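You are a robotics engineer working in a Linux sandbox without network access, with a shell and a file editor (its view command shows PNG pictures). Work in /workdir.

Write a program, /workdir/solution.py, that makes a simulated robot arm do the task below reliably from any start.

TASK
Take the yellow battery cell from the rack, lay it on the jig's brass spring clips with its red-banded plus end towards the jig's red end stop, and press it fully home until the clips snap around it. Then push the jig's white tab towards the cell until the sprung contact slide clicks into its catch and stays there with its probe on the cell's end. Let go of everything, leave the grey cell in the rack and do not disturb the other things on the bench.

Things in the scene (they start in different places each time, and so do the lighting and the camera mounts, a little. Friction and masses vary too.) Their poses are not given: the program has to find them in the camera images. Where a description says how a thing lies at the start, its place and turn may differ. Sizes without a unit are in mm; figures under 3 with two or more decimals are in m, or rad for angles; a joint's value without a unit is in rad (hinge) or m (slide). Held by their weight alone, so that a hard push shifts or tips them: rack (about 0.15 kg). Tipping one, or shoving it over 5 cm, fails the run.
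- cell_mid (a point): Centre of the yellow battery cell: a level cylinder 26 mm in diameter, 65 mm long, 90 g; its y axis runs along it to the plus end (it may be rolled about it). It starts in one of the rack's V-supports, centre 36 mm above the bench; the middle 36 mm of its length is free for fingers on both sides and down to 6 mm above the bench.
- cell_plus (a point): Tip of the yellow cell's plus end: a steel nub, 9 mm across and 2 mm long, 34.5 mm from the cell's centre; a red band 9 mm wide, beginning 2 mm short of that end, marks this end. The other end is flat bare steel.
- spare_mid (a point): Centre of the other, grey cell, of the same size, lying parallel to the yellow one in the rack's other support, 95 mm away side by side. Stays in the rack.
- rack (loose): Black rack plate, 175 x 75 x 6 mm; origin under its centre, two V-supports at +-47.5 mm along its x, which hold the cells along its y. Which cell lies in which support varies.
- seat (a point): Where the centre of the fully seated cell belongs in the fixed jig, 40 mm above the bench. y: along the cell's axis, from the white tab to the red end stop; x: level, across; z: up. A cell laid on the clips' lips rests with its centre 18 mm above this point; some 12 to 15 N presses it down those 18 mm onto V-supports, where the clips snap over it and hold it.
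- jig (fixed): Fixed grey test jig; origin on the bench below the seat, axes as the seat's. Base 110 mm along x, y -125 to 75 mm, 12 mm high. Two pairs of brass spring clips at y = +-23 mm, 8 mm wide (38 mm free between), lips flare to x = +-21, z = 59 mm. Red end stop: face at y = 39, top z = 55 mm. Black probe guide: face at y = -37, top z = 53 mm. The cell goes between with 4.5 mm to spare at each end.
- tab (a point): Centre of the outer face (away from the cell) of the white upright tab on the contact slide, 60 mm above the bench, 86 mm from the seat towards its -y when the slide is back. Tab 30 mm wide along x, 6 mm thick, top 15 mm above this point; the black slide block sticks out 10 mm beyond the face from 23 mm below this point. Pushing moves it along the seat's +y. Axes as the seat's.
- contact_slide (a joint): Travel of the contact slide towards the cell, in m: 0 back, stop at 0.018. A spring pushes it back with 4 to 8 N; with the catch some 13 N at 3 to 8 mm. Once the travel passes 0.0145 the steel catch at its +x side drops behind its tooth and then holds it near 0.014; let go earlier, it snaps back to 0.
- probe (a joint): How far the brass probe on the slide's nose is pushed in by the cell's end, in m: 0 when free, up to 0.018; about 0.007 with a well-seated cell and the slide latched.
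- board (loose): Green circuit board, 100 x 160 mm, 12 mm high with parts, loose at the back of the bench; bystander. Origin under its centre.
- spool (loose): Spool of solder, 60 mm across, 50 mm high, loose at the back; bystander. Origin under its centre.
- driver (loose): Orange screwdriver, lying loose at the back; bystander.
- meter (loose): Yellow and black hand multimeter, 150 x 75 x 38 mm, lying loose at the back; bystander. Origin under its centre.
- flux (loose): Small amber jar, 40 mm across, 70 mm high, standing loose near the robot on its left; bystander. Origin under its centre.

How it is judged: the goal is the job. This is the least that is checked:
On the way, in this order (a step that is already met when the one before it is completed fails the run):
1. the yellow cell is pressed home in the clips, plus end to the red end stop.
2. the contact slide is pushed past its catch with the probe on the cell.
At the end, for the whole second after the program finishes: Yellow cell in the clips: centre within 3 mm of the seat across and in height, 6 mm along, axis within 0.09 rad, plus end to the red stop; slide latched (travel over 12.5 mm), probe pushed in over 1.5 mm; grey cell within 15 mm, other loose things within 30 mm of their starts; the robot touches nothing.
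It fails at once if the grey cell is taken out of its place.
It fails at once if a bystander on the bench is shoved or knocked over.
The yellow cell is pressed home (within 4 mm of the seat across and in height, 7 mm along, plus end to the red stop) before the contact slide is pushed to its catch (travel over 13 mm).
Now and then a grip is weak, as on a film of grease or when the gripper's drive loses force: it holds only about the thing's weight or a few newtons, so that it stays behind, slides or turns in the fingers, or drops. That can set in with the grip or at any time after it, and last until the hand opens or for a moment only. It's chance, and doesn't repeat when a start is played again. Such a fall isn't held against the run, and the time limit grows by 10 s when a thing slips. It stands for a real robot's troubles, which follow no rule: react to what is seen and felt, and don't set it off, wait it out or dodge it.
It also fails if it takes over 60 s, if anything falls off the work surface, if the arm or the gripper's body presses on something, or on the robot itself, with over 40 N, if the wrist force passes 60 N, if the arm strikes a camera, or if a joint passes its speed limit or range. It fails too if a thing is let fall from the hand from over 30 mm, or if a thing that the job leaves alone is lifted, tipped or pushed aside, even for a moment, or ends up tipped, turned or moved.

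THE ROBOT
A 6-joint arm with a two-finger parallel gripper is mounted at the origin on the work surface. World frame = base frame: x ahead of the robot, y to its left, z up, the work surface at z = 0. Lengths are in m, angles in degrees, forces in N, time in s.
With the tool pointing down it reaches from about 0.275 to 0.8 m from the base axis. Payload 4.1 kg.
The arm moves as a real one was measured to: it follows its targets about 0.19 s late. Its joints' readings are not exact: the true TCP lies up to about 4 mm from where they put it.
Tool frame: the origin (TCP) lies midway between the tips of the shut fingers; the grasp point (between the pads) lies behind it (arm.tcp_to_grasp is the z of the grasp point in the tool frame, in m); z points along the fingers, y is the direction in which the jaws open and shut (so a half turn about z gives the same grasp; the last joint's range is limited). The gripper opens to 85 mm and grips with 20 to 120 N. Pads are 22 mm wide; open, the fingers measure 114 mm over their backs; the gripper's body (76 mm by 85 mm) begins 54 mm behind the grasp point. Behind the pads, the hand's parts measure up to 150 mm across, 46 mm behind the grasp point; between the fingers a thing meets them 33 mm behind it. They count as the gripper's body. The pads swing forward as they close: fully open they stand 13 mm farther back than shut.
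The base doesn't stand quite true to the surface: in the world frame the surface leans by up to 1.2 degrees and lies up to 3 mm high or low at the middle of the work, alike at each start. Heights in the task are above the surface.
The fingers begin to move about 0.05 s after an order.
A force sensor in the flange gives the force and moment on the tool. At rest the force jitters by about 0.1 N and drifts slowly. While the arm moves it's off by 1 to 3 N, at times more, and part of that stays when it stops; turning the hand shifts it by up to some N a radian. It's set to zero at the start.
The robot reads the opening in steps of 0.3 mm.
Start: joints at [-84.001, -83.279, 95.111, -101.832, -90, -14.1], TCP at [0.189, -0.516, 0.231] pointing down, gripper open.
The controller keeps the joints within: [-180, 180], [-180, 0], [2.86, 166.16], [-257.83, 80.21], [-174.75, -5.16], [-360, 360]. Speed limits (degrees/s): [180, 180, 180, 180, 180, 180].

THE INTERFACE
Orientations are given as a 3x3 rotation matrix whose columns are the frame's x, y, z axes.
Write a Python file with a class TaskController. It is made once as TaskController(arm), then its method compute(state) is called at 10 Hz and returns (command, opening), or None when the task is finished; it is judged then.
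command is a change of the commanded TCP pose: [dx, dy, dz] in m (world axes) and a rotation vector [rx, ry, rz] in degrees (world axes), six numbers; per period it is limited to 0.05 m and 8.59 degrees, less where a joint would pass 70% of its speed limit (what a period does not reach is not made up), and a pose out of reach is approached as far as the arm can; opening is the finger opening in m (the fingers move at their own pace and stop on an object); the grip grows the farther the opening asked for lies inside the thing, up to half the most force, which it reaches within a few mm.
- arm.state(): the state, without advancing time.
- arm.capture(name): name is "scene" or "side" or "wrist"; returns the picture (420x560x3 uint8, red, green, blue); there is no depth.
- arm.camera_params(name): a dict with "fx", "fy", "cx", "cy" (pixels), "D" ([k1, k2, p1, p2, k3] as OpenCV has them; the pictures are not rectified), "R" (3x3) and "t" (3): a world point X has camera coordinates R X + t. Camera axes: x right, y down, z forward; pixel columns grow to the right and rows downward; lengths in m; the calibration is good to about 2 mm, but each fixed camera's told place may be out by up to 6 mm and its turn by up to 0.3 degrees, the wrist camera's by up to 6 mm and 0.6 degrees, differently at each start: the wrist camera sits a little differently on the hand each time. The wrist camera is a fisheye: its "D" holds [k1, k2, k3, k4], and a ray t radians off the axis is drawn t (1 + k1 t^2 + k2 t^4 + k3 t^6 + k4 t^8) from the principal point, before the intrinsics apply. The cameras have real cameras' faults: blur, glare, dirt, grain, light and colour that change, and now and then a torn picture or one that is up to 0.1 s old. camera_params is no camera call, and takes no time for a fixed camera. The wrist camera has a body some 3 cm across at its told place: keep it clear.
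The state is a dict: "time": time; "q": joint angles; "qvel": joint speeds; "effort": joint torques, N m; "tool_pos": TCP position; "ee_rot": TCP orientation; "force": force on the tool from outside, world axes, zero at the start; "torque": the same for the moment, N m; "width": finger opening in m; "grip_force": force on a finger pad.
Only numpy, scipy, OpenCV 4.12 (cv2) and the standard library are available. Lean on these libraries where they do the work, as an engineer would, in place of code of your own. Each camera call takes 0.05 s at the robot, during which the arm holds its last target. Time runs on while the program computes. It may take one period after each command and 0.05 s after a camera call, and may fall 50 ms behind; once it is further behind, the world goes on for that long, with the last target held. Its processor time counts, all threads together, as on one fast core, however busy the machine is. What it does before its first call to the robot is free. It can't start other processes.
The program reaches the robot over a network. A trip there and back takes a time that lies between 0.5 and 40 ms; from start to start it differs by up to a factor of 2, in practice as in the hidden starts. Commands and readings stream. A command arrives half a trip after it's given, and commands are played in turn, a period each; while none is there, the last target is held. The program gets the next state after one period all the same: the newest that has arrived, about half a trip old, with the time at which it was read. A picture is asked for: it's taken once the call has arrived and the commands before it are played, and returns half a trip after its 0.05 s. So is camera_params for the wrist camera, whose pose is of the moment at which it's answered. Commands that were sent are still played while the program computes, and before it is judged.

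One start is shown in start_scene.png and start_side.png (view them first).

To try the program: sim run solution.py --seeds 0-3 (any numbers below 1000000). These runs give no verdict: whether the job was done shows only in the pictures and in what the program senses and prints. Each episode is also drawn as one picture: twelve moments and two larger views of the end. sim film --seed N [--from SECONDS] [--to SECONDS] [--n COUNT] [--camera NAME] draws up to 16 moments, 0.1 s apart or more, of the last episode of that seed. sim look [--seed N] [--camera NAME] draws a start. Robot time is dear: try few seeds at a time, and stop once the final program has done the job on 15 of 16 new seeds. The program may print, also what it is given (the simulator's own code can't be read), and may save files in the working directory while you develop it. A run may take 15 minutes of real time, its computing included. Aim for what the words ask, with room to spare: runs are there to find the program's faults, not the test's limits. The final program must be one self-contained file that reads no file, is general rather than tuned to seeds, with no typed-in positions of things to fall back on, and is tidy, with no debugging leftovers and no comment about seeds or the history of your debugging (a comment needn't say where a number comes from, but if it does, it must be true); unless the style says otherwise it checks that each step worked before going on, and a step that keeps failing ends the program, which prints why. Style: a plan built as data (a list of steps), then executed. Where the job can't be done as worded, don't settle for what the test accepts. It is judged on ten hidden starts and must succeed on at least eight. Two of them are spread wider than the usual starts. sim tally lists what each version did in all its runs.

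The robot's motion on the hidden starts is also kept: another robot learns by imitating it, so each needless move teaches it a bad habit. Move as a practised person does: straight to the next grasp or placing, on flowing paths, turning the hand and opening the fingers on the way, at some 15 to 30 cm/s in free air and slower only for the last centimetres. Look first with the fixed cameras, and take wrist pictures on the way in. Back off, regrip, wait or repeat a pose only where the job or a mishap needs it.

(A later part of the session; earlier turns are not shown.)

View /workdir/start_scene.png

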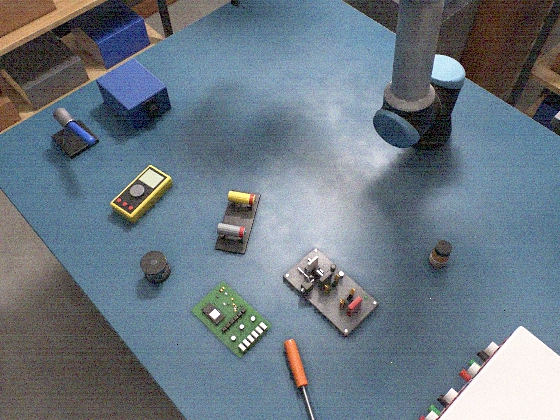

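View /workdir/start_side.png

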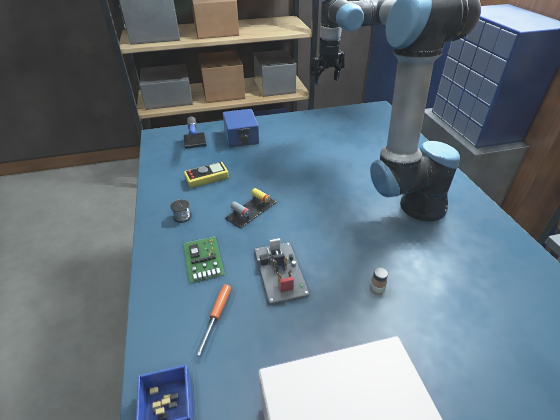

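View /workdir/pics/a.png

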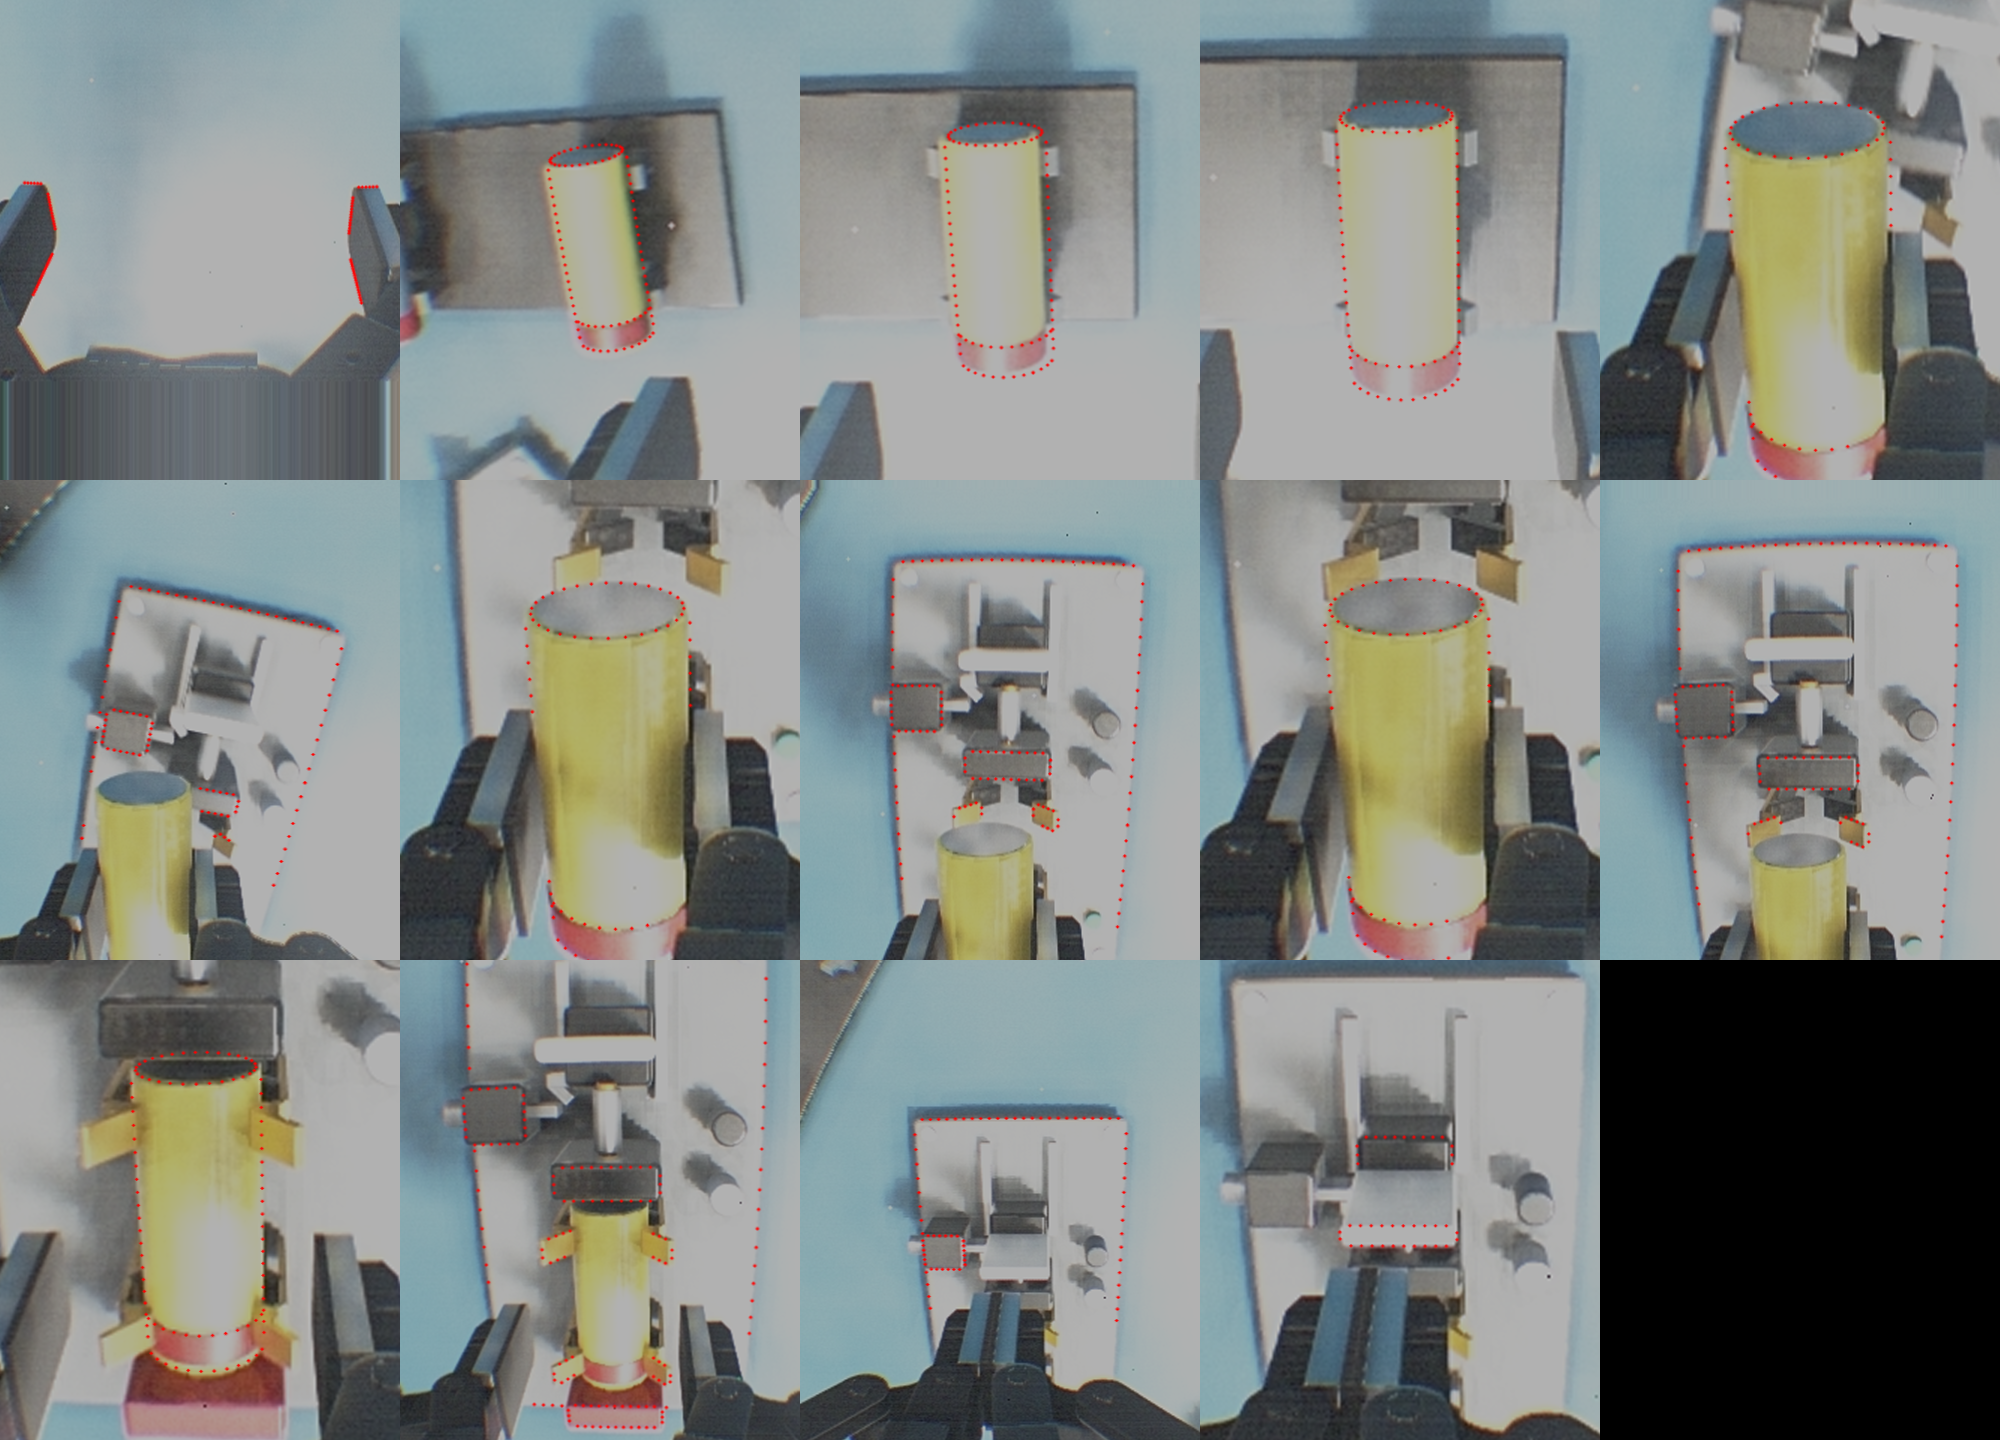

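```bash
cd /workdir; python - <<'E'
s=open('solution.py').read()
def rep(a,b):
    global s
    assert s.count(a)==1,a
    s=s.replace(a,b)
rep("SHUTTER = 0.053 ","SHUTTER = 0.046 ")
rep("""                                cv2.transform(gx * gy, 2 * weights)])
""","""                                cv2.transform(gx * gy, 2 * weights)])
        self.grain = np.sqrt(np.median(np.linalg.norm(self.edges[::6, ::6], axis=2)))
""")
rep("(here > 1.5))","(here > max(1.5, 1.6 * self.grain)))")
rep("    PICTURE_AGE = 0.03          # s, uncertainty of the moment at which a picture was taken\n","    TIMING_NOISE = 0.012        # s, for a picture that is not stale\n")
rep("    MIN_SUPPORT = 0.55\n","    SETBACK = np.diag(np.r_[[2.5 * MM] * 3, [0.5 * DEG] * 3] ** 2)      # added by a failed fit\n    MIN_SUPPORT = 0.62\n")
rep("prior = np.diag(np.r_[np.zeros(6), self.PICTURE_AGE ** -2])","prior = np.diag(np.r_[np.zeros(6), 0.05 ** -2])")
rep("""            guess = pixels = drawn(to_twist @ unknowns)
""","""            guess = pixels = drawn(to_twist @ unknowns)
            prior[6, 6] = 1 / (self.TIMING_NOISE ** 2 + unknowns[6] ** 2)
""")
rep("""MIN_SUPPORT:
            return False""","""MIN_SUPPORT:
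            self.covariance = self.covariance + self.SETBACK
            return False""")
rep("""def sight_jigs(""",'''def cell_colours(picture, pose):
    """How yellow the body of a cell at the pose looks, and how much redder its band, in Lab units."""
    front = unit(to_local(pose, picture.eye) * (1, 0, 1))
    rim = CELL_RADIUS * Rotation.from_euler("y", [-45, -25, 0, 25, 45], degrees=True).apply(front)
    probes = rim + MM * np.outer([-24, -8, 8, 26], (0, 1, 0))[:, None]
    lab = lookup(picture.lab, picture.project(to_world(pose, probes))).mean(1) - 128
    return lab[:3, 2].mean(), lab[3, 1] - lab[:3, 1].mean()


def best_cell_fit(picture, guesses):
    """The best fit of a cell lying anyhow near one of the guessed poses, or None."""
    fits = []
    for guess, pitch in product(guesses, DEG * np.array([0, -20, 20])):
        rough = Track(cell_model, guess @ make_pose(rotvec=(pitch, 0, 0)), (6, 6, 10), (10, 10, 8))
        rough.MIN_SUPPORT = 0.4
        if rough.update(picture):
            fine = Track(cell_model, rough.pose, (2, 2, 5), (6, 6, 3))
            if fine.update(picture) and min(cell_colours(picture, fine.pose)) > 7:
                fits.append(fine)
    return max(fits, key=lambda fit: fit.support, default=None)


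def sight_jigs(''')
rep("from copy import copy\n","from copy import copy\nfrom itertools import product\n")
rep("""        self.held_up = 0.0      # s that""","""        self.held_up = 0.0      # s that""")
s=s[:s.index("    def halt(self)")]+'''    def halt(self):
        """Take back the part of the commanded motion that the arm has not yet made."""
        self.target = self.hand

    def advance(self, goal, speed):
        """Move the target one period's way to the goal. Returns the distance that is left."""
        twist = twist_between(self.target, goal)
        distance = np.linalg.norm(twist[:3])
        self.target = nudged(self.target, twist * speed * PERIOD / max(distance, speed * PERIOD))
        return max(distance - speed * PERIOD, 0.0)


# ---------------------------------------------------------------- choosing a grasp

GRIP_DEPTH = 13 * MM            # the cell's centre above the fingertips
WIDE, NARROW = 56 * MM, 42 * MM
BENCH_BOX = np.array([[(-1, -1, -0.1), (1, 1, 0.001)]])
JIG_OBSTACLES = np.vstack([BENCH_BOX, JIG_BOXES, SLIDE_BOXES, MM * np.array([
    [(-21, -27, 12), (21, -19, 60)], [(-21, 19, 12), (21, 27, 60)],     # clips
    [(-46, -61, 12), (-34, -24, 30)]])])                                # terminals
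# About the racked yellow cell's centre, with the grey cell towards +x.
RACK_OBSTACLES = MM * np.array([
    [(-40, -38, -36), (135, 38, -30)],                                  # plate
    [(-18, -27, -30), (18, -18, 0)], [(-18, 18, -30), (18, 27, 0)],     # supports
    [(75, -37, -30), (115, 37, 15)]])                                   # grey cell


def finger_points(opening):
    """Points on the fingers and their nearest links, in the hand frame."""
    half, tip = opening / MM / 2, 13 * (opening / (85 * MM)) ** 2
    pads = product((half, half + 7), (-11, -4, 4, 11), (1, 12, 24, 36))
    backs = product((half + 14,), (-7, 0, 7), (tip + 8, 24, 36))
    links = product((half, half + 15, half + 30), (-19, 0, 19), (tip + 40,))
    one = MM * np.array([*pads, *backs, *links])
    return np.vstack([one, one * (-1, 1, 1)])


def choose_grasp(cell, obstacles):
    """The plainest grasp with room for the fingers: (hand pose in the cell's frame, opening), or None."""
    def plainness(option):
        opening, roll, along, depth = option
        return (WIDE - opening) / MM / 10 + abs(roll) / 8 + abs(along) / 2 + (GRIP_DEPTH - depth) / MM / 2

    options = product((WIDE, NARROW, 34 * MM), (0, -15, 15, -30, 30), (0, -5, 5, -12, 12),
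                      (GRIP_DEPTH, 9 * MM, 5 * MM))
    for opening, roll, along, depth in sorted(options, key=plainness):
        grasp = make_pose(rotvec=(0, roll * DEG, 0)) @ make_pose((0, along * MM, -depth))
        points = to_world(cell @ grasp, finger_points(opening))
        for frame, boxes in obstacles:
            local = to_local(frame, points)[:, None]
            if ((local > boxes[:, 0] - 2 * MM) & (local < boxes[:, 1] + 2 * MM)).all(2).any():
                break
        else:
            return grasp, opening
    return None


# ---------------------------------------------------------------- the job

CLEAR_HEIGHT = 100 * MM         # fingertips and a held cell pass over everything on the bench
PUSH_HEIGHT = 54 * MM           # of the fingertips at the tab
TAB_TOUCH = TAB_FACE - PAD_HALF     # the hand's y in the jig when it meets the tab
LATCHED_TRAVEL = 14 * MM
STROKE, CREEP = 0.025, 0.008    # m/s against a spring, and up to a hard stop
JAM_FORCE = 28                  # N
SURE = 2 * MM                   # spread below which a thing may be closed in on


class Mishap(Exception):
    """A step did not work. The remedy, if there is one, is a key of REMEDIES."""

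    def __init__(self, reason, remedy=None):
        super().__init__(reason)
        self.remedy = remedy


def due(marks, progress):
    """Whether the progress has passed the first of the marks, which is then used up."""
    if marks and progress >= marks[0]:
        marks.pop(0)
        return True
    return False


def crossing_height(start, goal):
    """How high to go between two poses: clear of everything, unless one is over the other."""
    twist = twist_between(start, goal)
    over = np.linalg.norm(twist[:2]) < 10 * MM and np.linalg.norm(twist[3:]) < 10 * DEG
    return max(start[2, 3], goal[2, 3] + 40 * MM) if over else max(CLEAR_HEIGHT, goal[2, 3] + 60 * MM)


def arc(start, goal):
    """Four waypoints that lift the hand, take it across and end above the goal."""
    height = crossing_height(start, goal)
    out, back = at_height(start, height), at_height(goal, height)
    middle = nudged(out, twist_between(out, back) / 2)
    return [(start @ make_pose(min(15 * MM, max(height - start[2, 3], 0)) * UP), 0.1), (out, 0.2),
            (raised(middle, 0.06 * np.linalg.norm((back - out)[:3, 3])), FAST), (back, FAST)]


class Job:
    """The steps. Each is a generator that yields once per period and raises Mishap on failure."""

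    def __init__(self, robot):
        self.robot = robot
        self.cell = self.jig = None     # Tracks
        self.jig_rough = None           # the jig's pose as the fixed cameras saw it
        self.berth = None               # the cell's pose in the rack
        self.spare_side = 1             # sign of the grey cell's x in the berth's frame
        self.grasp = make_pose(-GRIP_DEPTH * UP)    # the hand's pose in the cell's frame
        self.grasp_opening = WIDE
        self.held = None                # the cell's pose in the hand frame
        self.felt_home = False

    # Helpers

    def on_jig(self, y, z):
        return self.jig.pose @ make_pose((0, y, z))

    def home_pose(self):
        """The hand's pose at which the held cell is seated."""
        return self.on_jig(0, SEAT_HEIGHT) @ np.linalg.inv(self.held)

    def lies_in_clips(self, pose):
        """Whether a cell at the pose is on or in the clips, the right way round."""
        local = np.linalg.inv(self.on_jig(0, SEAT_HEIGHT + LIPS_RISE / 2)) @ pose
        return ((np.abs(local[:3, 3]) < MM * np.array([5, 7, 15])).all()
                and abs(yaw_of(local)) < 10 * DEG)

    def check_holding(self):
        if not 20 * MM < self.robot.width < 31 * MM:
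            raise Mishap("the cell is not between the fingers", "pick again")

    def look_at_held(self):
        """Measure how the cell sits in the fingers. Returns the picture, with the cell masked."""
        robot = self.robot
        picture, hand = robot.wrist_picture()
        in_hand = picture.seen_from(robot.mount, [(np.eye(4), hand_boxes(robot.width))])
        cell = Track(cell_model, self.held, (1, 4, 4), (4, 0.1, 0.5))
        if not cell.update(in_hand):
            cell = best_cell_fit(in_hand, [self.held])
        if cell is not None:
            self.held = unrolled(cell.pose)
        if abs(self.held[1, 3]) > 7 * MM or abs(self.held[2, 1]) > np.sin(12 * DEG):
            raise Mishap("the cell sits askew in the fingers", "regrip in the rack")
        picture.blockers.append((hand @ self.held, CELL_BOX))
        return picture

    def release(self):
        self.robot.opening = NARROW
        for _ in range(15):
            yield
            if self.robot.width > 28 * MM:
                return
        raise Mishap("the fingers do not open")

    def press_down(self, home):
        """Press towards the hand pose `home`, noting whether the cell is felt to bottom out."""
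        robot = self.robot
        normal = self.jig.pose[:3, 2]
        limit = make_pose(-5 * MM * normal) @ home
        rest, peak, snapped = robot.force, 0.0, False
        self.felt_home = False
        while True:
            load = (robot.force - rest) @ normal
            above = (robot.hand - home)[:3, 3] @ normal
            peak = max(peak, load)
            snapped |= load < peak - 5
            if load > JAM_FORCE or (above < 4 * MM and load > (7 if snapped else 16)):
                robot.halt()
                self.felt_home = above < 4 * MM
                return
            near = snapped or (robot.target - home)[:3, 3] @ normal < 5 * MM
            if not robot.advance(limit, CREEP if near or load > 18 else STROKE):
                return
            yield

    # The steps of the plan

    def calibrate(self):
        """Find how the wrist camera sits on the hand from its view of the open pads."""
        robot = self.robot
        for _ in range(5):
            pads = Track(open_pads_model, np.eye(4), (4, 4, 4), (0.35, 0.35, 0.35))
            if pads.update(robot.wrist_picture()[0].seen_from(robot.mount, [])) and pads.support > 0.8:
                robot.mount = np.linalg.inv(pads.pose) @ robot.mount
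                return
            yield
        raise Mishap("the wrist camera does not show the finger pads")

    def survey(self):
        for _ in range(5):
            pictures = self.robot.fixed_pictures()
            cell = agreed_pose([sight_cells(p, RACKED_HEIGHT) for p in pictures], 3 * MM, 0.4)
            jig = agreed_pose([sight_jigs(p) for p in pictures], 3 * MM, 0.72)
            if cell is not None and jig is not None:
                break
            yield
        else:
            raise Mishap("the fixed cameras do not show the " + ("yellow cell" if cell is None else "jig"))
        self.cell = Track(cell_model, cell, (6, 6, 6), (0.7, 0.7, 3))
        self.jig = Track(jig_model, jig, (6, 6, 6), (0.6, 0.6, 1.5))
        self.jig_rough = jig
        self.spare_side = max((-1, 1), key=lambda side: sum(
            cell_colours(p, cell @ make_pose((side * 95 * MM, 0, 0)))[1] for p in pictures))

    def reach(self):
        robot = self.robot
        start = robot.target

        def goal():
            return unrolled(self.cell.pose) @ self.grasp

        def route():
            grasp = goal()
            above = grasp @ make_pose((height - grasp[2, 3]) / grasp[2, 2] * UP)
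            return [(make_pose(swoop) @ above, FAST), (above, 0.2),
                    (grasp @ make_pose(25 * MM * UP), 0.12), (grasp, SLOW if self.berth is None else STROKE)]

        height = crossing_height(start, goal())
        back = (start - goal())[:3, 3] * (1, 1, 0)
        swoop = min(np.linalg.norm(back) / 2, 0.06) * (unit(back) + 0.7 * UP)
        robot.opening = self.grasp_opening
        marks, rest = [1.1, 2.0, 2.6], robot.force
        for progress in chain(robot.follow(route), (4 for _ in robot.settle())):
            yield
            if due(marks, progress) or (not marks and self.cell.spread > SURE):
                self.cell.update(robot.wrist_picture()[0])
            if progress < 3:
                rest = robot.force
            elif self.cell.spread > SURE:
                raise Mishap("the wrist camera does not show the cell", "pick again")
            elif (robot.force - rest)[2] > 8:
                robot.halt()
                raise Mishap("the fingers met something beside the cell", "pick again")
        if self.berth is None:
            self.berth = unrolled(self.cell.pose)

    def grip(self):
        robot = self.robot
        robot.opening = 12 * MM
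        for _ in range(10):
            yield
            if robot.state["grip_force"] > 20 and robot.width < 31 * MM:
                break
        self.check_holding()
        if robot.state["grip_force"] < 10:
            raise Mishap("the grip is weak", "grip again")
        self.held = make_pose(np.linalg.inv(self.grasp)[:3, 3])
        self.look_at_held()

    def carry(self):
        """Ends with the cell still sinking, just over the clips' lips."""
        robot = self.robot
        start = robot.target

        def route():
            home = self.home_pose()
            return arc(start, home) + [(raised(home, LIPS_RISE + 12 * MM), 0.1), (home, STROKE)]

        marks = [3.7, 4.3, 4.9]
        for progress in robot.follow(route):
            yield
            self.check_holding()
            if due(marks, progress) or (not marks and self.jig.spread > SURE):
                self.jig.update(self.look_at_held())
            if progress > 5.1 and self.jig.spread > SURE:
                raise Mishap("the wrist camera does not show the jig", "look at the jig")
            if progress > 5.33:
                return

    def press(self):
        yield from self.press_down(self.home_pose())

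    def let_go(self):
        yield from self.release()
        if not self.felt_home:
            raise Mishap("the cell was not felt to go home", "pick again")

    def go_to_tab(self):
        """Checks the cell on the way up, and ends with the fingers moving, just short of the tab."""
        robot = self.robot
        start = robot.target

        def route():
            return [(at_height(start, self.on_jig(0, 80 * MM)[2, 3]), BRISK),
                    (self.on_jig(-25 * MM, 96 * MM), 0.2), (self.on_jig(TAB_TOUCH - 13 * MM, 96 * MM), 0.2),
                    (self.on_jig(TAB_TOUCH - 8 * MM, PUSH_HEIGHT), 0.12),
                    (self.on_jig(TAB_TOUCH + 8 * MM, PUSH_HEIGHT), STROKE)]

        marks, shut = [1.0, 1.5, 2.0], [1.0]
        for progress in robot.follow(route):
            yield
            if due(shut, progress):
                robot.opening = 0.0
            if due(marks, progress):
                picture, seat = robot.wrist_picture()[0], self.on_jig(0, SEAT_HEIGHT)
                fits = [Track(cell_model, raised(seat, rise), (1.5, 2.5, 2), (1, 1, 1)) for rise in (0, LIPS_RISE)]
                seated, _ = [fit.update(picture) for fit in fits]
                if seated and fits[0].support > fits[1].support:
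                    marks = []
                elif not marks:
                    raise Mishap("the cell does not look seated", "pick again")
            if progress > 4.4:
                return

    def push_tab(self):
        """Push the slide through its catch until its stop is felt."""
        robot = self.robot
        limit = self.on_jig(TAB_TOUCH + 22 * MM, PUSH_HEIGHT)
        rest, lightest = robot.force, np.inf
        while True:
            load = (rest - robot.force) @ self.jig.pose[:3, 1]
            travel, asked = to_local(self.jig.pose, [robot.hand[:3, 3], robot.target[:3, 3]])[:, 1] - TAB_TOUCH
            if travel > 12 * MM:
                lightest = min(lightest, load)
            if load > min(lightest + 4.5, JAM_FORCE):
                robot.halt()
                return
            if not robot.advance(limit, STROKE if asked < 13 * MM and load < 20 else CREEP):
                return
            yield

    def withdraw(self):
        """Leave the tab and see that the slide stays in."""
        robot = self.robot
        yield from robot.move((self.on_jig(TAB_TOUCH + 8 * MM, PUSH_HEIGHT + 2 * MM), SLOW),
                              (self.on_jig(TAB_TOUCH + 8 * MM, 145 * MM), 0.2))
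        for _ in range(4):
            yield
            picture = robot.wrist_picture()[0]
            fits = [Track(slide_model, self.on_jig(travel, 0), (1, 1, 1), (0.1, 0.1, 0.1))
                    for travel in (LATCHED_TRAVEL, 0)]
            latched, _ = [fit.update(picture) for fit in fits]
            if latched and fits[0].support > fits[1].support:
                return
        raise Mishap("the slide does not look latched", "push again")

    # The steps of the remedies

    def find_cell(self):
        """Rise, find the cell wherever it has come to rest, and choose how to take it."""
        robot = self.robot
        robot.opening = max(robot.opening, NARROW)
        yield from robot.move((at_height(robot.target, max(robot.target[2, 3], CLEAR_HEIGHT)), BRISK))
        robot.opening = WIDE
        last, misses = None, 0
        for _ in range(16):
            yield from robot.settle()
            picture = robot.wrist_picture()[0]
            guesses = [s.pose for s in sight_cells(picture, CELL_RADIUS) + sight_cells(picture, SEAT_HEIGHT)]
            guesses += [self.cell.pose, self.on_jig(0, SEAT_HEIGHT + LIPS_RISE / 2)]
            fit = best_cell_fit(picture, guesses)
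            if fit is not None:
                self.cell = fit
                if last is not None and np.linalg.norm((fit.pose - last.pose)[:2, 3]) < 1.5 * MM:
                    break
            else:
                yield from self.search_from_afar(misses)
                misses += 1
            last = fit
            yield
        else:
            raise Mishap("the cell is not to be seen at rest")
        if self.lies_in_clips(fit.pose):
            raise Mishap("the cell lies loose on the clips", "press with the fingertips")
        obstacles = [(self.jig.pose, JIG_OBSTACLES)]
        if self.berth is not None:
            obstacles.append((self.berth, np.sort(RACK_OBSTACLES * (self.spare_side, 1, 1), axis=1)))
        choice = choose_grasp(unrolled(fit.pose), obstacles)
        if choice is None:
            raise Mishap("the cell lies where the fingers have no room")
        self.grasp, self.grasp_opening = choice

    def search_from_afar(self, misses):
        """Go over the cell if a fixed camera shows it, and otherwise up out of their way."""
        robot = self.robot
        if misses >= 5:
            raise Mishap("no camera shows the cell")
        rough = agreed_pose([sight_cells(p, 25 * MM) for p in robot.fixed_pictures()], 15 * MM, 0.3)
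        if rough is None:
            yield from robot.move((at_height(robot.target, 0.25), FAST))
        else:
            self.cell = Track(cell_model, rough, (8, 8, 10), (10, 10, 8))
            yield from robot.move((at_height(rough, CLEAR_HEIGHT + 20 * MM), FAST))

    def find_jig(self):
        robot = self.robot
        yield from robot.move((at_height(robot.target, CLEAR_HEIGHT + 20 * MM), BRISK))
        yield from robot.settle()
        for _ in range(4):
            picture = self.look_at_held()
            fits = [Track(jig_model, self.jig_rough @ level_pose((0, 0, 0), turn * DEG), (8, 8, 6), (0.6, 0.6, 3))
                    for turn in (0, -4, 4, -8, 8)]
            good = [fit for fit in fits if fit.update(picture)]
            if good:
                self.jig = max(good, key=lambda fit: fit.support)
                return
            yield
        raise Mishap("the wrist camera does not show the jig")

    def put_back(self):
        """Lower the cell into the rack's supports, where it lies true again."""
        robot = self.robot
        goal = self.berth @ make_pose(-self.held[:3, 3] * (1, 0.6, 1))
        route = arc(robot.target, goal) + [(raised(goal, 25 * MM), 0.1), (goal, STROKE)]
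        rest = robot.force
        for progress in chain(robot.follow(lambda: route), (6 for _ in robot.settle())):
            yield
            self.check_holding()
            if progress < 5.2:
                rest = robot.force
            elif (robot.force - rest)[2] > 5:
                robot.halt()
                return

    def press_with_tips(self):
        robot = self.robot
        robot.opening = 0.0
        home = self.on_jig(0, SEAT_HEIGHT + CELL_RADIUS)
        route = [(raised(home, LIPS_RISE + 22 * MM), BRISK), (raised(home, LIPS_RISE + 8 * MM), SLOW), (home, STROKE)]
        for progress in robot.follow(lambda: route):
            yield
            if progress > 2.2:
                break
        yield from self.press_down(home)
        if not self.felt_home:
            raise Mishap("the cell does not go home under the fingertips", "pick again")

    def return_to_tab(self):
        behind = TAB_TOUCH - 8 * MM
        yield from self.robot.move((self.on_jig(behind, CLEAR_HEIGHT), BRISK), (self.on_jig(behind, PUSH_HEIGHT), 0.1))


# ---------------------------------------------------------------- the plan

Step = namedtuple("Step", "name action")
Remedy = namedtuple("Remedy", "steps resume_at tries")

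PLAN = [
    Step("calibrate the wrist camera", Job.calibrate),
    Step("find the cell and the jig", Job.survey),
    Step("reach for the cell", Job.reach),
    Step("grip the cell", Job.grip),
    Step("lay the cell on the clips", Job.carry),
    Step("press the cell home", Job.press),
    Step("let go of the cell", Job.let_go),
    Step("go behind the tab", Job.go_to_tab),
    Step("push the tab", Job.push_tab),
    Step("withdraw", Job.withdraw),
]

REMEDIES = {
    "grip again": Remedy([Step("open the fingers", Job.release)], "grip the cell", 3),
    "pick again": Remedy([Step("find the cell again", Job.find_cell)], "reach for the cell", 4),
    "regrip in the rack": Remedy([Step("put the cell back", Job.put_back),
                                  Step("open the fingers", Job.release),
                                  Step("find the cell again", Job.find_cell)], "reach for the cell", 2),
    "look at the jig": Remedy([Step("find the jig again", Job.find_jig)], "lay the cell on the clips", 2),
    "press with the fingertips": Remedy([Step("press from above", Job.press_with_tips)], "go behind the tab", 2),
    "push again": Remedy([Step("return to the tab", Job.return_to_tab)], "push the tab", 2),
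}


class TaskController:
    def __init__(self, arm):
        cv2.setNumThreads(1)
        cv2.cvtColor(np.zeros((1, 1, 3), np.uint8), cv2.COLOR_RGB2LAB)     # builds OpenCV's tables
        self.robot = Robot(arm)
        self.job = Job(self.robot)
        self.step = None
        self.run = self.execute()

    def execute(self):
        """Work through the plan; a mishap puts its remedy in and resumes where that says."""
        queue, tried = list(PLAN), Counter()
        while queue:
            self.step = queue.pop(0)
            try:
                yield from self.step.action(self.job)
            except Mishap as mishap:
                remedy = REMEDIES.get(mishap.remedy)
                tried[mishap.remedy] += 1
                if remedy is None or tried[mishap.remedy] > remedy.tries:
                    print(f"Giving up at '{self.step.name}': {mishap}.")
                    return
                print(f"At '{self.step.name}': {mishap}; remedy: {mishap.remedy}.")
                queue = remedy.steps + PLAN[[step.name for step in PLAN].index(remedy.resume_at):]
        print("Done: the cell is seated and the slide is latched.")

    def compute(self, state):
        self.robot.state = state
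        for _ in self.run:
            return self.robot.command()
        return None
'''
rep("import namedtuple","import Counter, namedtuple");rep("import product","import chain, product")
open('solution.py','w').write(s)
E
for s in 1 4 12; do ./go.sh $s; done; python show.py 1 press let_go push_tab; python show.py 4,12
```

View /workdir/pics/a.png

```text
seed 1: ran (14.4 s, 0.38 s of it while the program computed)
  peaks (forces smoothed over 0.04 s; joint_speed as a share of its limit): {'wrist_N': 16.42, 'joint_speed': 0.29}
  printed:
    Done: the cell is seated and the slide is latched.
seed 1 drawn, picture: /workdir/pics/film_4_1.png
1 run
seed 4: ran (14.67 s, 0.55 s of it while the program computed)
  peaks (forces smoothed over 0.04 s; joint_speed as a share of its limit): {'wrist_N': 21.64, 'joint_speed': 0.23}
  printed:
    Done: the cell is seated and the slide is latched.
seed 4 drawn, picture: /workdir/pics/film_5_4.png
1 run
seed 12: ran (14.42 s, 0.19 s of it while the program computed)
  peaks (forces smoothed over 0.04 s; joint_speed as a share of its limit): {'wrist_N': 34.81, 'joint_speed': 0.32}
  printed:
    Done: the cell is seated and the slide is latched.
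seed 12 drawn, picture: /workdir/pics/film_6_12.png
1 run
== seed 1
0 open_pads_model True 1.0 [ 4.3  1.3  1.5  0.   0.  -0. ] sd [0.1 0.3 0.4] v [0. 0. 0.]
2.4 cell_model True 0.95 [ 508.9 -100.    30.5  -13.3   -0.1   -0. ] sd [1.7 2.1 1.9] v [121.5 192.  -71.8]
2.8 cell_model True 0.96 [ 509.3 -100.2   29.6  -13.3    0.    -0. ] sd [0.7 1.  1.4] v [  75.7   96.1 -117.7]
3.0 cell_model True 0.97 [ 508.8 -101.1   30.2  -13.3    0.1    0. ] sd [0.2 0.4 1.1] v [  17.9   19.1 -133.3]
4.3 cell_model True 0.93 [ 0.2 -0.5 13.1  0.1  0.6 -0. ] sd [0.2 0.4 0.7] v [0. 0. 0.]
6.1 cell_model True 0.88 [ 0.5  0.1 12.3  0.1  1.3 -0. ] sd [0.2 0.5 0.7] v [0. 0. 0.]
6.1 jig_model True 0.84 [534.  228.8  -4.9  18.3   0.5   0.1] sd [0.6 2.9 0.8] v [ 60.3 263.  -28.7]
6.5 cell_model True 0.81 [ 0.1 -0.4 12.9  0.2  0.7  0. ] sd [0.3 0.5 0.8] v [0. 0. 0.]
6.5 jig_model True 0.85 [534.1 227.9  -5.4  18.5   0.9   0.4] sd [0.3 1.5 0.9] v [ 21.7 131.5 -75.2]
6.8 cell_model True 0.9 [ 0.2  0.  12.4  0.3  1.2 -0. ] sd [0.3 0.5 0.8] v [0. 0. 0.]
6.8 jig_model True 0.86 [534.2 228.   -5.8  18.6   0.8   0.6] sd [0.2 0.2 0.9] v [   7.5    9.7 -104.7]
9.0 cell_model True 0.75 [534.  228.2  34.7  18.9   1.4   0.6] sd [0.2 0.6 1.3] v [ 13.3 -30.7 121.4]
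9.0 cell_model False 0.46 [534.7 227.6  52.2  18.6   0.8   0.6] sd [2.9 3.5 3.2] v [ 13.3 -30.7 121.4]
12.8 slide_model True 0.85 [528.7 241.6  -5.4  18.5   0.8   0.6] sd [0.5 0.6 1.1] v [-0.2 -0.2  7.3]
12.8 slide_model False 0.62 [534.2 228.   -5.8  18.6   0.8   0.6] sd [2.7 2.7 2.7] v [-0.2 -0.2  7.3]
-- reach 0.0
-- grip 4.1
-- carry 4.4
-- press 7.3
7.33 tgt [-0.4 -0.  44.6] hand [-0.6  0.2 52.4] F [-0.5  0.  -0.5] w 24.3 g 59
7.42 tgt [-0.4 -0.  42.1] hand [-0.6  0.1 49.5] F [-0.5  0.2 -0.7] w 24.3 g 59
7.53 tgt [-0.4 -0.1 39.6] hand [-0.6  0.1 46.8] F [-4.6  0.5  3.2] w 24.3 g 59
7.62 tgt [-0.4 -0.1 37.1] hand [-0.5 -0.  44.6] F [-6.3  0.7  9.4] w 24.3 g 60
7.72 tgt [-0.4 -0.1 34.6] hand [-0.4 -0.1 42.3] F [-6.4  0.3 11.1] w 24.3 g 60
7.83 tgt [-0.3 -0.2 32.1] hand [-0.5 -0.  39.7] F [-5.6  1.1  7.3] w 24.3 g 60
7.92 tgt [-0.3 -0.2 31.3] hand [-0.6 -0.1 36.9] F [-4.5 -0.7  2. ] w 24.3 g 59
8.03 tgt [-0.3 -0.2 30.5] hand [-0.8 -0.1 34.1] F [-1.8  0.4 -3. ] w 24.3 g 59
8.12 tgt [-0.3 -0.2 29.7] hand [-0.9 -0.1 32.1] F [-0.8  0.  -4.8] w 24.3 g 59
8.22 tgt [-0.3 -0.2 28.9] hand [-0.8 -0.1 30.9] F [-1.6  0.3 -3.6] w 24.3 g 59
8.32 tgt [-0.3 -0.2 28.1] hand [-0.8 -0.1 30. ] F [-3.   0.4 -1.1] w 24.3 g 59
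-- let_go 8.4
8.43 tgt [-0.7 -0.2 29.5] hand [-0.7 -0.2 29.5] F [-8.  -0.7  7.2] w 24.3 g 60
-- go_to_tab 8.5
-- push_tab 10.4
10.44 tgt [ -0.  -94.5  54. ] hand [  -0.  -101.4   56.2] F [ 0.3 -0.1  0.8] w 0.0 g 0
10.54 tgt [ -0. -92.  54.] hand [ -0.  -99.1  54.8] F [ 0.1  0.1 -0.5] w 0.0 g 0
10.64 tgt [ -0.  -89.5  54. ] hand [  0.1 -97.1  54.5] F [-1.7 -4.8  3.5] w 0.0 g 2
10.74 tgt [ -0. -87.  54.] hand [  0.1 -94.9  54.4] F [-2.8 -8.9  5. ] w 0.0 g 4
10.84 tgt [ -0.  -84.5  54. ] hand [  0.1 -92.8  54.4] F [-2.8 -9.6  5.1] w 0.0 g 5
10.94 tgt [ -0. -82.  54.] hand [  0.1 -90.1  54.4] F [-2.4 -6.5  5.2] w 0.0 g 3
11.04 tgt [ -0.  -81.2  54. ] hand [  0.1 -87.6  54.4] F [-2.8 -7.8  4.8] w 0.0 g 4
11.14 tgt [ -0.  -80.4  54. ] hand [  0.1 -85.3  54.4] F [-2.4 -8.6  3.9] w 0.0 g 4
11.24 tgt [ -0.  -79.6  54. ] hand [  0.2 -83.5  54.4] F [-1.9 -8.6  3.7] w 0.0 g 4
11.34 tgt [ -0.  -78.8  54. ] hand [  0.2 -82.4  54.4] F [-1.7 -9.   3.9] w 0.0 g 5
11.44 tgt [ -0. -78.  54.] hand [  0.2 -81.5  54.4] F [ -1.6 -10.1   3.8] w 0.0 g 5
11.54 tgt [ -0.  -77.2  54. ] hand [  0.2 -80.7  54.4] F [ -1.6 -10.    4. ] w 0.0 g 5
-- withdraw 11.6

== seed 4
0 open_pads_model True 0.99 [ 0.3 -1.9 -4.1  0.1  0.1 -0.1] sd [0.1 0.3 0.4] v [0. 0. 0.]
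2.6 cell_model True 0.88 [ 604.2 -217.9   35.8    1.3   -0.    -0. ] sd [2.4 2.  4.1] v [178.4 143.7 -67.7]
3.0 cell_model True 0.95 [ 606.9 -216.5   30.     0.1   -0.2    0. ] sd [1.4 1.2 1.8] v [ 132.2   81.8 -114.2]
3.2 cell_model True 0.94 [ 607.4 -216.5   29.5   -0.3   -0.1    0. ] sd [0.4 0.5 1.4] v [  38.    28.9 -132.5]
4.5 cell_model True 0.95 [ 0.2  0.1 11.8 -0.   0.9  0. ] sd [0.2 0.4 0.7] v [0. 0. 0.]
6.4 cell_model True 0.95 [ 0.2  0.6 11.2 -0.1  2.   0. ] sd [0.2 0.5 0.8] v [0. 0. 0.]
6.4 jig_model True 1.0 [568.8 108.7  -7.5 -16.    0.3  -0.1] sd [0.7 2.9 1.3] v [-50.3 271.4 -29.2]
6.7 cell_model True 0.88 [ 0.   0.3 11.6 -0.1  1.8 -0. ] sd [0.3 0.5 0.8] v [0. 0. 0.]
6.7 jig_model True 0.79 [569.8 108.8  -8.4 -15.9   0.7   0.3] sd [0.3 1.2 1. ] v [-18.6 128.8 -78.1]
7.0 cell_model True 0.9 [ 0.1  0.4 11.3 -0.2  2.   0. ] sd [0.3 0.5 0.8] v [0. 0. 0.]
7.0 jig_model True 0.9 [569.7 107.6  -8.  -15.9   1.    0.4] sd [0.2 0.3 1. ] v [   4.1    9.7 -106.9]
9.4 cell_model True 0.73 [570.6 107.7  33.  -15.8   1.4   0.4] sd [0.3 0.6 1.9] v [ -9.8 -38.8 118.3]
9.4 cell_model False 0.53 [569.7 106.8  50.  -15.9   1.    0.4] sd [2.9 3.5 3.2] v [ -9.8 -38.8 118.3]
13.2 slide_model True 0.86 [573.8 123.2  -7.  -15.9   1.    0.4] sd [0.5 0.6 1.1] v [-0.6 -0.2  9.3]
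13.2 slide_model False 0.46 [569.7 107.6  -8.  -15.9   1.    0.4] sd [2.7 2.7 2.7] v [-0.6 -0.2  9.3]
-- reach 0.0 -- grip 4.3 -- carry 4.6 -- press 7.6 -- let_go 8.8 -- go_to_tab 8.9 -- push_tab 10.7 -- withdraw 12.0 
== seed 12
0 open_pads_model True 1.0 [ 1.  -3.1  3.8 -0.   0.1 -0. ] sd [0.1 0.3 0.4] v [0. 0. 0.]
1.9 cell_model True 0.93 [ 489.2 -227.    30.8  -19.9    0.1   -0. ] sd [2.  1.7 1.9] v [137.9 170.8 -81.7]
2.3 cell_model True 0.96 [ 488.4 -227.5   30.1  -19.9    0.3   -0. ] sd [0.9 0.9 1.5] v [  87.1   89.7 -118.8]
2.5 cell_model True 0.96 [ 487.9 -227.7   30.2  -19.9    0.6   -0. ] sd [0.3 0.4 1.1] v [  17.    17.1 -134.1]
3.8 cell_model True 0.95 [ 0.1 -0.  12.4  0.1  0.8 -0. ] sd [0.2 0.4 0.7] v [0. 0. 0.]
5.9 cell_model True 0.92 [ 0.2  0.6 11.7  0.2  1.6 -0. ] sd [0.2 0.4 0.7] v [0. 0. 0.]
5.9 jig_model True 0.89 [458.8 156.7   3.  -12.1   0.1  -0. ] sd [0.8 2.9 2.1] v [-13.4 261.6 -29.5]
6.3 cell_model True 0.9 [-0.1  0.2 12.2  0.2  1.3 -0. ] sd [0.3 0.5 0.7] v [0. 0. 0.]
6.3 jig_model True 0.82 [457.5 155.5  -3.8 -12.1   0.7   0.4] sd [0.4 1.7 1.3] v [ -6.7 125.  -62.5]
6.5 cell_model True 0.88 [-0.1 -0.  12.5  0.1  1.   0. ] sd [0.2 0.4 0.7] v [0. 0. 0.]
6.5 jig_model True 0.85 [457.1 156.5  -4.9 -12.1   0.6   0.5] sd [0.2 0.3 1. ] v [  -1.5    6.6 -102.4]
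9.1 cell_model True 0.72 [457.4 156.9  36.1 -12.2   1.5   0.5] sd [0.2 0.5 1.4] v [ -4.9 -32.1 121.8]
9.1 cell_model False 0.44 [457.3 156.   53.1 -12.1   0.6   0.5] sd [2.9 3.5 3.2] v [ -4.9 -32.1 121.8]
13.0 slide_model True 0.86 [459.8 171.2  -4.4 -12.1   0.6   0.5] sd [0.5 0.6 1.1] v [-0.4 -0.1  9.7]
13.0 slide_model True 0.67 [456.2 156.7  -5.  -12.1   0.6   0.5] sd [0.6 0.6 1.1] v [-0.4 -0.1  9.7]
-- reach 0.0 -- grip 3.6 -- carry 3.9 -- press 7.1 -- let_go 8.5 -- go_to_tab 8.6 -- push_tab 10.5 -- withdraw 11.8
```

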